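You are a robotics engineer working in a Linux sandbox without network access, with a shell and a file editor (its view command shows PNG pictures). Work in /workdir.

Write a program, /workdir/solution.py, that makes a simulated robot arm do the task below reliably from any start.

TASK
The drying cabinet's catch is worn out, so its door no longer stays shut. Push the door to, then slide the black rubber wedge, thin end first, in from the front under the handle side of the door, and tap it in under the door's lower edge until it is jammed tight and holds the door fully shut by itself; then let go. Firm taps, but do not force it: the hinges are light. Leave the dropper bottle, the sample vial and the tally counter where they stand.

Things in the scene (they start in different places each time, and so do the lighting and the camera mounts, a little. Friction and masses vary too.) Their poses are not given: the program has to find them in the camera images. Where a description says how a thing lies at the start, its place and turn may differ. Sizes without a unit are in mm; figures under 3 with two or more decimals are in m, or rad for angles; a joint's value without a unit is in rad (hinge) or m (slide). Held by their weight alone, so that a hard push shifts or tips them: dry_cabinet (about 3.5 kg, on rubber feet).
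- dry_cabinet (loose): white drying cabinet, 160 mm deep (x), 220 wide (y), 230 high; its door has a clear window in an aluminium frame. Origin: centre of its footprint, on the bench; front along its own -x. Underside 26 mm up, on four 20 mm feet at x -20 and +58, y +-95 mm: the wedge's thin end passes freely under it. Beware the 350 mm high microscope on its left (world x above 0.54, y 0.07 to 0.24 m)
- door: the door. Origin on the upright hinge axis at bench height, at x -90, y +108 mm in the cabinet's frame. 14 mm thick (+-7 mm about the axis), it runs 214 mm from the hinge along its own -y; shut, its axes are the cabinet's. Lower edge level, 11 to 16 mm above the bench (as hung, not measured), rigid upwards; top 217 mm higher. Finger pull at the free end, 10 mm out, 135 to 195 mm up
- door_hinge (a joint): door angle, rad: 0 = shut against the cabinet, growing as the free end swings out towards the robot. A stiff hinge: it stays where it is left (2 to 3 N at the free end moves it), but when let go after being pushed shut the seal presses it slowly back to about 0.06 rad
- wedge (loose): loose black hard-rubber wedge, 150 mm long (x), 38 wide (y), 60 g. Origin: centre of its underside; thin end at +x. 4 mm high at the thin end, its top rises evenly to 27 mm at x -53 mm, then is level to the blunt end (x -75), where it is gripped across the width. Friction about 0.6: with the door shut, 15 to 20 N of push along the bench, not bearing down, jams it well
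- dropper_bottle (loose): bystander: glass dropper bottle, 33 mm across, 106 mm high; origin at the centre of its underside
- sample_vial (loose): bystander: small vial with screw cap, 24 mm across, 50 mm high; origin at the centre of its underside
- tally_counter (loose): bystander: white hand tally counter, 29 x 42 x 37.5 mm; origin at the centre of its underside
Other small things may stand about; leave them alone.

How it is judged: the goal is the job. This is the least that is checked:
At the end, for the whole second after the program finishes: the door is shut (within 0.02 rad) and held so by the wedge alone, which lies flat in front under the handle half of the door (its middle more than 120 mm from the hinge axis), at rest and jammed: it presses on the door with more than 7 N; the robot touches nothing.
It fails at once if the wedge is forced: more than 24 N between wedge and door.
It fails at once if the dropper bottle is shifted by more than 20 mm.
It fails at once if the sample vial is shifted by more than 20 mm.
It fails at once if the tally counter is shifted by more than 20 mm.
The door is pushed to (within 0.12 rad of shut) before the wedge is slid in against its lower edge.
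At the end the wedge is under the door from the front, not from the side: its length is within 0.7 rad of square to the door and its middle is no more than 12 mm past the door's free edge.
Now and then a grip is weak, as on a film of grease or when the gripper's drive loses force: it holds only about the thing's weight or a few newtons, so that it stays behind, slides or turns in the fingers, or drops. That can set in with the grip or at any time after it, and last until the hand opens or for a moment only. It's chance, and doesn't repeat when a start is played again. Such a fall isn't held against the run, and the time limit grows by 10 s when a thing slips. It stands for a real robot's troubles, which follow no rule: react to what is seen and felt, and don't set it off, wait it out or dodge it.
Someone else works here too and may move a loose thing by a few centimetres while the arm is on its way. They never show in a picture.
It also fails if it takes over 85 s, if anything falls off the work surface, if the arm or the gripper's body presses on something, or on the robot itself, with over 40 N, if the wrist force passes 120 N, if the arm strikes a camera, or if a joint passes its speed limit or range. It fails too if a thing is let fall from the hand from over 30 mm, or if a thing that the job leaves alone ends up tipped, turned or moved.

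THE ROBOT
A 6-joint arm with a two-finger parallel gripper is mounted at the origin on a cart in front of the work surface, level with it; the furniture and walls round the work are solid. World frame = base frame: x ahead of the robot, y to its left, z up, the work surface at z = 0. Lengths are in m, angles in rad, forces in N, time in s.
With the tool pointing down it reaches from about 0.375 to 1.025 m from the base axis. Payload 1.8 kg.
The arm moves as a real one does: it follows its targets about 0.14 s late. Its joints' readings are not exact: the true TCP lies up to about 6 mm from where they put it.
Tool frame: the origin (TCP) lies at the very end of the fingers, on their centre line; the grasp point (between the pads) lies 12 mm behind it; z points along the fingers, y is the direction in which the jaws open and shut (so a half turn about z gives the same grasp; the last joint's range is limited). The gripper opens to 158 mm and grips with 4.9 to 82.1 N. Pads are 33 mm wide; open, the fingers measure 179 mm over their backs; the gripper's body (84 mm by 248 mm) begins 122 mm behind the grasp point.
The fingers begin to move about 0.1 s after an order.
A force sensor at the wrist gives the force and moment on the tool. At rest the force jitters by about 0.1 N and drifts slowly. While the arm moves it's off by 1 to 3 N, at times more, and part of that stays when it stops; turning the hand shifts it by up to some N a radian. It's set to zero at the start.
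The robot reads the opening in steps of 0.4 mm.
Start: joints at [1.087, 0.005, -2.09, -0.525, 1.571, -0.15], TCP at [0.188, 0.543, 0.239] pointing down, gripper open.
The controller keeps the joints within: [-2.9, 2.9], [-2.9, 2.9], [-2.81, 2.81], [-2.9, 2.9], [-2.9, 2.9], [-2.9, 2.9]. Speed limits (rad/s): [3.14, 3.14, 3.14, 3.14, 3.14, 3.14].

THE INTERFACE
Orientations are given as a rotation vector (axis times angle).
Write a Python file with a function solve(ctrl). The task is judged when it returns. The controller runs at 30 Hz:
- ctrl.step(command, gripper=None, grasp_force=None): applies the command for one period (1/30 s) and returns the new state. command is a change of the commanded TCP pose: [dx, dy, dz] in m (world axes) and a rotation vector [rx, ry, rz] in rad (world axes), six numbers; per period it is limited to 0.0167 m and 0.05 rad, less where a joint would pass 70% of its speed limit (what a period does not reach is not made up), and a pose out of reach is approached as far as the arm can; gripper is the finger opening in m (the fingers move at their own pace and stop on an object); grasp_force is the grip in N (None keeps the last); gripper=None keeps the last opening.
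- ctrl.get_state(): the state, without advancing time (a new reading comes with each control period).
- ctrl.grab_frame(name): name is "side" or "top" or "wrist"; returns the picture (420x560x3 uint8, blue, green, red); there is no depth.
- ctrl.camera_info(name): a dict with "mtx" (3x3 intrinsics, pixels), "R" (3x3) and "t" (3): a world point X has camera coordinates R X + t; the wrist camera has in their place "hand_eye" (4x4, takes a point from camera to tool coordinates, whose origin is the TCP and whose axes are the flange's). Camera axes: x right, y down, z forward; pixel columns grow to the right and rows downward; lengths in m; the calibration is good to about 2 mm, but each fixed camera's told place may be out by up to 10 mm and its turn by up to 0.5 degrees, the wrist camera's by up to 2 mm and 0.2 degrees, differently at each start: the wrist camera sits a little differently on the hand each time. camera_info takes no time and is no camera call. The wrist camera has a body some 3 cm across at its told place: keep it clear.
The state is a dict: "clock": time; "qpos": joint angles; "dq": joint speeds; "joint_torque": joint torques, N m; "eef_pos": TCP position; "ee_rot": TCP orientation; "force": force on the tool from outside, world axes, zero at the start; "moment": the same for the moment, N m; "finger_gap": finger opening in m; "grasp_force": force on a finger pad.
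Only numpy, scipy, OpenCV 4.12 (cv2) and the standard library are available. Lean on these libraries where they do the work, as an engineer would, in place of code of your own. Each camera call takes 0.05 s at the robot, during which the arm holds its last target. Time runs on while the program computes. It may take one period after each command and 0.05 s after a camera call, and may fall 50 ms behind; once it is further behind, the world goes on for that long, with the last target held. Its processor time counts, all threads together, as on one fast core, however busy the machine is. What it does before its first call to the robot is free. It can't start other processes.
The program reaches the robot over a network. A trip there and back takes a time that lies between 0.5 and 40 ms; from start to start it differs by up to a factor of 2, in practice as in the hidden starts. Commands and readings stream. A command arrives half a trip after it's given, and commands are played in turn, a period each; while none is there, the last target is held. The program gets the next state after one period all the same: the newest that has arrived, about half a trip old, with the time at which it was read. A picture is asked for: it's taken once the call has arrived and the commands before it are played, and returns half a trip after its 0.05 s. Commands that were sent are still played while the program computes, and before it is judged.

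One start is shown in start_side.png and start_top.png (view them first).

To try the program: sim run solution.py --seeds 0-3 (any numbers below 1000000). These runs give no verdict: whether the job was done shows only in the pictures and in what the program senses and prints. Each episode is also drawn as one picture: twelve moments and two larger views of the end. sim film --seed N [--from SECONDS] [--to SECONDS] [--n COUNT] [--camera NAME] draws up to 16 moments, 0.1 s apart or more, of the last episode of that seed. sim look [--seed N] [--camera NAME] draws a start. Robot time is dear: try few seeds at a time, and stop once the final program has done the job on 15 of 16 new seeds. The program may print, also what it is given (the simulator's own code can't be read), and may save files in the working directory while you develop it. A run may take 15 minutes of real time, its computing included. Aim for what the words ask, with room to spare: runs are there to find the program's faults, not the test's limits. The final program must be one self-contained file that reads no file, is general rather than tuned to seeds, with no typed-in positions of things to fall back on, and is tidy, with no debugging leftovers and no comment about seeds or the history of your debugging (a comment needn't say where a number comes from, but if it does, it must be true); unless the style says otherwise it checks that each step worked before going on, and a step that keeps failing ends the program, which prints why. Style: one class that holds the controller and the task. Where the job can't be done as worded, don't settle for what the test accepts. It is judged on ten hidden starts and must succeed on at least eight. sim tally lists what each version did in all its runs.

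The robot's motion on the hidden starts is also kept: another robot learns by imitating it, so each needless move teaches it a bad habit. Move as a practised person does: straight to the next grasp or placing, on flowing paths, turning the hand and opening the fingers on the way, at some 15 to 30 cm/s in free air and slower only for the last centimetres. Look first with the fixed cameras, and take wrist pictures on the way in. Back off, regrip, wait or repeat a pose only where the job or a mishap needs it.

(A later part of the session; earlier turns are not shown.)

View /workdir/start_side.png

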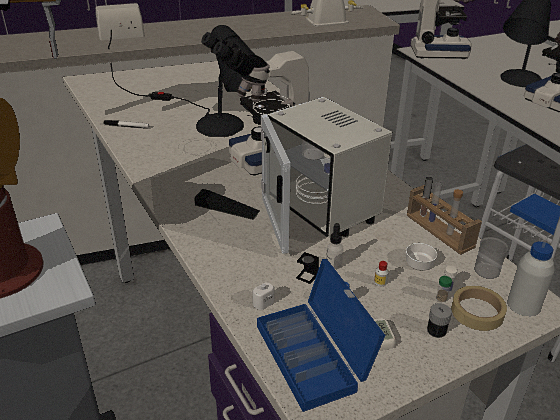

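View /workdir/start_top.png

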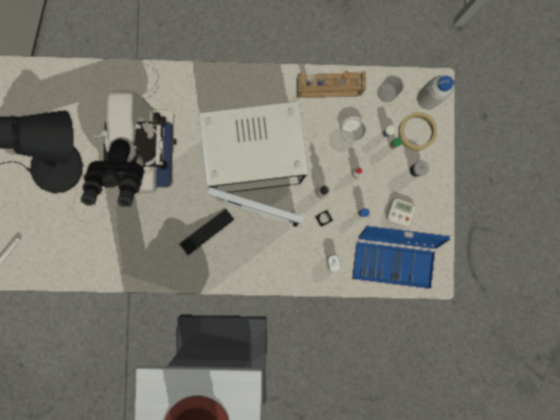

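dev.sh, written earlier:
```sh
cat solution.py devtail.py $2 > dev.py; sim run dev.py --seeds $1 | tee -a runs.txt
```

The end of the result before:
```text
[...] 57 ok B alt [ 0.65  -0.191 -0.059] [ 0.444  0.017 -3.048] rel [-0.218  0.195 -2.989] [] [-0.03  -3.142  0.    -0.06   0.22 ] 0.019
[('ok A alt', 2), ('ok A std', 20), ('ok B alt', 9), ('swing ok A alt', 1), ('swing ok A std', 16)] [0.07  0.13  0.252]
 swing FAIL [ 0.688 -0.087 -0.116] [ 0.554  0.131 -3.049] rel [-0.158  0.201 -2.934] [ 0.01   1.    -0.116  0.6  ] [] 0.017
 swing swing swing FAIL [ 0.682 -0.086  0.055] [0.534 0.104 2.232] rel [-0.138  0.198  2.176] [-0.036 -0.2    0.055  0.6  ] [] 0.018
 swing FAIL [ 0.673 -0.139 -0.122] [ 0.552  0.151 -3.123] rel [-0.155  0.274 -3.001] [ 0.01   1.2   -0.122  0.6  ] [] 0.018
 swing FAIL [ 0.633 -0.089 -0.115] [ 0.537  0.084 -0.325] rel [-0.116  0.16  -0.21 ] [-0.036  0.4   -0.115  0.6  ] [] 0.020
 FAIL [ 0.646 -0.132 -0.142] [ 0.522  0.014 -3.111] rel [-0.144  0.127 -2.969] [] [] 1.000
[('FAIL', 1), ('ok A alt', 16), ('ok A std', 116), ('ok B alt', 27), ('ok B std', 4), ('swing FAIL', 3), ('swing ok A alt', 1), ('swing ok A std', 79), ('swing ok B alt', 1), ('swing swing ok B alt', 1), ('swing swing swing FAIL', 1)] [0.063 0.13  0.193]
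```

```bash
cd /workdir; sh dev.sh 49,16,12,22 2>&1 | cut -c1-170
```

```text
seed 49: ran (20.67 s, 0.24 s of it while the program computed)
  peaks (forces smoothed over 0.04 s; joint_speed as a share of its limit): {'wrist_N': 17.3, 'joint_speed': 0.5}; upsets: ['wedge was moved 26 mm at 5.8 s']
  printed:
     0.00- 0.10 survey (array([ 0.641, -0.133,  0.03 ]), 0.46, array([0.476, 0.163, 2.356]))
     1.83- 1.88 watch_cabinet False
     3.58- 3.64 measure_door (array([ 0.635, -0.13 ,  0.038]), np.float64(0.2309999999999998))
     4.34- 4.39 measure_door (array([ 0.635, -0.13 ,  0.04 ]), np.float64(0.011999999999999974))
     4.39- 4.44 see_wedge side True [0.466 0.17  2.327] h 0.0000 share 0.99 tcp [ 0.52  -0.176  0.205  0.038  0.25 ]
     6.12- 6.17 see_wedge wrist True [0.469 0.191 5.557] h -0.0044 share 0.91 tcp [0.524 0.117 0.118 0.031 0.55 ]
     4.44- 6.17 reach_down False
     7.12- 7.17 see_wedge wrist True [0.463 0.19  8.603] h -0.0098 share 0.97 tcp [ 0.447  0.205  0.106 -0.565  0.196]
     6.17- 7.17 reach_down False
     7.88- 7.93 see_wedge wrist True [0.469 0.185 8.613] h -0.0055 share 0.99 tcp [ 0.484  0.168  0.082 -0.728  0.487]
     8.67- 8.72 see_wedge wrist True [0.468 0.186 8.62 ] h -0.0043 share 1.00 tcp [ 0.508  0.144  0.061 -0.812  0.452]
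     7.17- 9.35 reach_down True
     9.45- 9.51 watch_cabinet False
    12.88-12.93 see_wedge wrist True [ 0.406 -0.193  0.041] h -0.0012 share 0.80 tcp [ 0.347 -0.191  0.015 -3.103  0.45 ]
     9.35-12.93 carry [-0.058 -3.142 -0.45  -0.06   0.558]
        tap 0.0100 0.0000 8.8026 -1.8194 8.8026 9.4626 -3.1904 0.0056
        tap 0.0130 -0.0003 17.1055 -1.8543 17.1055 17.2188 -2.3239 0.0023
    16.06-17.46 tap True
    12.93-17.46 tap_wedge_home True
    19.32-19.38 measure_door (array([ 0.634, -0.133,  0.038]), np.float64(0.004999999999999978))
        door 0.0050
    DONE 19.375
    id 292287
seed 16: ran (4.68 s, 0.06 s of it while the program computed)
  peaks (forces smoothed over 0.04 s; joint_speed as a share of its limit): {'wrist_N': 3.44, 'joint_speed': 0.25}; upsets: ['wedge was moved 20 mm at 2.1 s']
  printed:
     0.00- 0.10 survey (array([ 0.623, -0.129, -0.046]), 0.46, array([0.442, 0.082, 0.   ]))
     1.86- 1.91 watch_cabinet False
    STOPPED something blocks the hand or the door
    id 128980
seed 12: ran (23.05 s, 0.51 s of it while the program computed)
  peaks (forces smoothed over 0.04 s; joint_speed as a share of its limit): {'wrist_N': 25.21, 'joint_speed': 0.5}
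  printed:
     0.00- 0.10 survey (array([ 0.653, -0.149, -0.103]), 0.34, array([ 0.43 , -0.13 ,  2.513]))
     1.90- 1.95 watch_cabinet False
     3.65- 3.71 measure_door (array([ 0.659, -0.149, -0.102]), np.float64(0.012999999999999973))
     4.61- 4.66 measure_door (array([ 0.659, -0.148, -0.096]), np.float64(0.02899999999999996))
     4.66- 4.71 see_wedge side True [ 0.436 -0.135  2.493] h -0.0000 share 0.91 tcp [ 0.538 -0.178  0.205 -0.102  0.25 ]
     5.88- 5.92 see_wedge wrist False [ 0.436 -0.135  2.493] h 0.0000 share 0.00 tcp [ 0.504 -0.141  0.136 -0.102  0.251]
     6.33- 6.38 see_wedge wrist False [ 0.436 -0.135  2.493] h 0.0000 share 0.00 tcp [ 0.507 -0.132  0.054 -0.102  0.25 ]
     6.38- 6.42 see_wedge side True [ 0.436 -0.135  2.493] h -0.0000 share 0.90 tcp [ 0.507 -0.132  0.054 -0.102  0.25 ]
     7.36- 7.41 see_wedge wrist False [ 0.436 -0.135  2.493] h 0.0000 share 0.00 tcp [ 0.507 -0.132  0.094 -0.102  0.25 ]
     7.41- 7.46 see_wedge side True [ 0.436 -0.134  2.492] h -0.0000 share 0.90 tcp [ 0.507 -0.132  0.094 -0.102  0.25 ]
     6.56- 7.46 back_off 
     4.71- 7.46 reach_down False
     7.46- 7.62 see_wedge wrist False [ 0.436 -0.134  2.492] h 0.0000 share 0.00 tcp [ 0.507 -0.132  0.094 -0.102  0.25 ]
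     8.12- 8.18 see_wedge wrist False [ 0.436 -0.134  2.492] h 0.0000 share 0.00 tcp [ 0.507 -0.132  0.057 -0.102  0.25 ]
     8.18- 8.22 see_wedge side True [ 0.436 -0.135  2.493] h -0.0000 share 0.90 tcp [ 0.507 -0.132  0.057 -0.102  0.25 ]
     9.16- 9.21 see_wedge wrist False [ 0.436 -0.135  2.493] h 0.0000 share 0.00 tcp [ 0.507 -0.132  0.097 -0.102  0.25 ]
     9.21- 9.26 see_wedge side True [ 0.436 -0.135  2.492] h -0.0000 share 0.91 tcp [ 0.507 -0.132  0.097 -0.102  0.25 ]
     8.36- 9.26 back_off 
     7.46- 9.26 reach_down False
     9.26- 9.44 see_wedge wrist False [ 0.436 -0.135  2.492] h 0.0000 share 0.00 tcp [ 0.507 -0.132  0.097 -0.102  0.25 ]
     9.91- 9.96 see_wedge wrist False [ 0.436 -0.135  2.492] h 0.0000 share 0.00 tcp [ 0.507 -0.132  0.055 -0.102  0.25 ]
     9.96-10.01 see_wedge side True [ 0.436 -0.135  2.493] h -0.0000 share 0.91 tcp [ 0.507 -0.132  0.055 -0.102  0.25 ]
     9.26-10.61 reach_down True
    12.01-12.07 see_wedge side True [ 0.401 -0.157  0.819] h -0.0000 share 0.65 tcp [ 0.406 -0.206  0.01  -0.102  0.25 ]
    10.61-12.07 swing_wedge [-0.055 -1.6   -0.102  0.25 ]
    13.13-13.18 see_wedge wrist True [ 0.389 -0.157  0.888] h -0.0048 share 0.99 tcp [ 0.374 -0.201  0.101  0.564  0.141]
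    13.58-13.63 see_wedge wrist True [ 0.39  -0.158  0.876] h -0.0067 share 0.99 tcp [ 0.354 -0.201  0.056  0.871  0.101]
    12.07-14.27 reach_down True
    14.37-14.42 watch_cabinet False
    16.62-16.67 see_wedge wrist True [ 0.507 -0.181 -0.113] h -0.0038 share 0.99 tcp [ 0.447 -0.177  0.009 -0.102  0.1  ]
    14.27-16.67 carry [-0.058  0.     0.1    0.022 -0.32 ]
        tap 0.0100 0.0000 9.7384 0.0304 9.4106 13.4289 -2.4367 0.0038
        tap 0.0130 -0.0003 19.4025 5.9980 15.8038 22.2598 1.8028 0.0019
    18.73-20.13 tap True
    16.67-20.13 tap_wedge_home True
    21.70-21.75 measure_door (array([ 0.658, -0.149, -0.102]), np.float64(0.0009999999999999818))
        door 0.0010
    DONE 21.75
    id 569575
seed 22: ran (28.05 s, 1.01 s of it while the program computed)
  peaks (forces smoothed over 0.04 s; joint_speed as a share of its limit): {'wrist_N': 16.76, 'joint_speed': 0.53}
  printed:
     0.00- 0.10 survey (array([ 0.703, -0.112,  0.048]), 0.39, array([0.533, 0.149, 2.042]))
     1.83- 1.89 watch_cabinet False
     3.62- 3.67 measure_door (array([ 0.701, -0.107,  0.051]), np.float64(0.24999999999999978))
     4.44- 4.49 measure_door (array([ 0.701, -0.106,  0.051]), np.float64(0.02799999999999996))
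     4.49- 4.54 see_wedge side True [0.531 0.155 1.927] h -0.0000 share 0.98 tcp [ 0.586 -0.154  0.205  0.051  0.25 ]
     5.89- 5.94 see_wedge wrist True [0.53  0.155 1.936] h -0.0105 share 0.91 tcp [0.493 0.046 0.12  0.047 0.491]
     6.28- 6.33 see_wedge wrist True [0.53  0.151 1.933] h -0.0105 share 0.92 tcp [0.502 0.085 0.063 0.051 0.538]
     4.54- 6.96 reach_down True
     7.76- 7.82 see_wedge side True [0.537 0.157 2.17 ] h 0.0000 share 0.75 tcp [0.543 0.085 0.015 0.051 0.6  ]
     6.96- 7.82 swing_wedge [-0.055  0.4    0.051  0.6  ]
     8.35- 8.40 see_wedge wrist True [0.537 0.151 2.202] h -0.0044 share 0.95 tcp [0.542 0.085 0.083 0.051 0.6  ]
     9.00- 9.05 see_wedge wrist True [0.537 0.151 2.2  ] h -0.0111 share 0.95 tcp [0.528 0.078 0.06  0.051 0.6  ]
     7.82- 9.65 reach_down True
    10.25-10.30 see_wedge side True [0.539 0.16  2.192] h 0.0000 share 0.76 tcp [0.551 0.085 0.015 0.051 0.6  ]
     9.65-10.30 swing_wedge [-0.055  0.2    0.051  0.6  ]
    11.07-11.12 see_wedge wrist True [0.539 0.157 2.156] h -0.0068 share 0.97 tcp [0.526 0.108 0.106 0.051 0.577]
    11.59-11.64 see_wedge wrist True [0.539 0.155 2.157] h -0.0114 share 0.94 tcp [0.491 0.137 0.063 0.051 0.539]
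    10.30-12.28 reach_down True
    13.21-13.27 see_wedge side True [0.554 0.169 1.923] h 0.0000 share 0.82 tcp [0.535 0.177 0.015 0.051 0.6  ]
    12.28-13.27 swing_wedge [ 0.01  -0.6    0.051  0.6  ]
    14.05-14.10 see_wedge wrist True [0.552 0.159 1.935] h -0.0070 share 0.96 tcp [0.531 0.143 0.107 0.051 0.6  ]
    14.57-14.62 see_wedge wrist True [0.552 0.161 1.928] h -0.0117 share 0.92 tcp [0.525 0.092 0.063 0.051 0.6  ]
    13.27-15.25 reach_down True
    15.85-15.90 see_wedge side True [0.554 0.168 1.922] h 0.0000 share 0.65 tcp [0.547 0.093 0.015 0.051 0.6  ]
    15.25-15.90 swing_wedge [-0.055  0.2    0.051  0.6  ]
    16.43-16.48 see_wedge wrist True [0.557 0.166 1.903] h -0.0058 share 0.91 tcp [0.546 0.093 0.083 0.051 0.6  ]
    17.07-17.12 see_wedge wrist True [0.557 0.165 1.9  ] h -0.0115 share 0.89 tcp [0.527 0.097 0.06  0.051 0.6  ]
    15.90-17.73 reach_down True
    18.32-18.38 see_wedge side True [0.557 0.17  1.881] h -0.0000 share 0.67 tcp [0.55  0.097 0.015 0.051 0.6  ]
    17.73-18.38 swing_wedge [-0.055  0.2    0.051  0.6  ]
    19.18-19.23 see_wedge wrist True [0.556 0.169 1.905] h -0.0123 share 0.99 tcp [0.531 0.125 0.107 0.051 0.6  ]
    19.70-19.75 see_wedge wrist True [0.557 0.164 1.908] h -0.0120 share 0.92 tcp [0.505 0.162 0.064 0.051 0.6  ]
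    18.38-20.38 reach_down True
    21.15-21.20 see_wedge side True [0.56  0.171 1.874] h 0.0000 share 0.81 tcp [0.541 0.181 0.015 0.051 0.6  ]
    20.38-21.20 swing_wedge [ 0.01  -0.4    0.051  0.6  ]
    21.82-21.88 see_wedge wrist True [0.557 0.164 1.895] h -0.0048 share 0.95 tcp [0.537 0.179 0.09  0.051 0.6  ]
    22.44-22.50 see_wedge wrist True [0.556 0.163 1.894] h -0.0129 share 0.93 tcp [0.507 0.159 0.064 0.051 0.6  ]
    21.20-23.13 reach_down True
    23.90-23.95 see_wedge side True [0.56  0.171 1.872] h 0.0000 share 0.81 tcp [0.541 0.18  0.015 0.051 0.6  ]
    23.13-23.95 swing_wedge [ 0.01  -0.4    0.051  0.6  ]
    24.58-24.63 see_wedge wrist True [0.557 0.164 1.895] h -0.0047 share 0.96 tcp [0.537 0.178 0.09  0.051 0.6  ]
    25.20-25.25 see_wedge wrist True [0.557 0.163 1.894] h -0.0121 share 0.92 tcp [0.507 0.159 0.063 0.051 0.6  ]
    23.95-25.88 reach_down True
    26.65-26.70 see_wedge side True [0.56  0.171 1.871] h 0.0000 share 0.81 tcp [0.541 0.18  0.015 0.051 0.6  ]
    25.88-26.70 swing_wedge [ 0.01  -0.4    0.051  0.6  ]
    STOPPED the wedge still does not hold the door shut after repeated tries
    id 634004
seed 12 drawn, picture: /workdir/pics/film_25_12.png
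seed 16 drawn, picture: /workdir/pics/film_25_16.png
seed 22 drawn, picture: /workdir/pics/film_25_22.png
seed 49 drawn, picture: /workdir/pics/film_25_49.png
4 run
```

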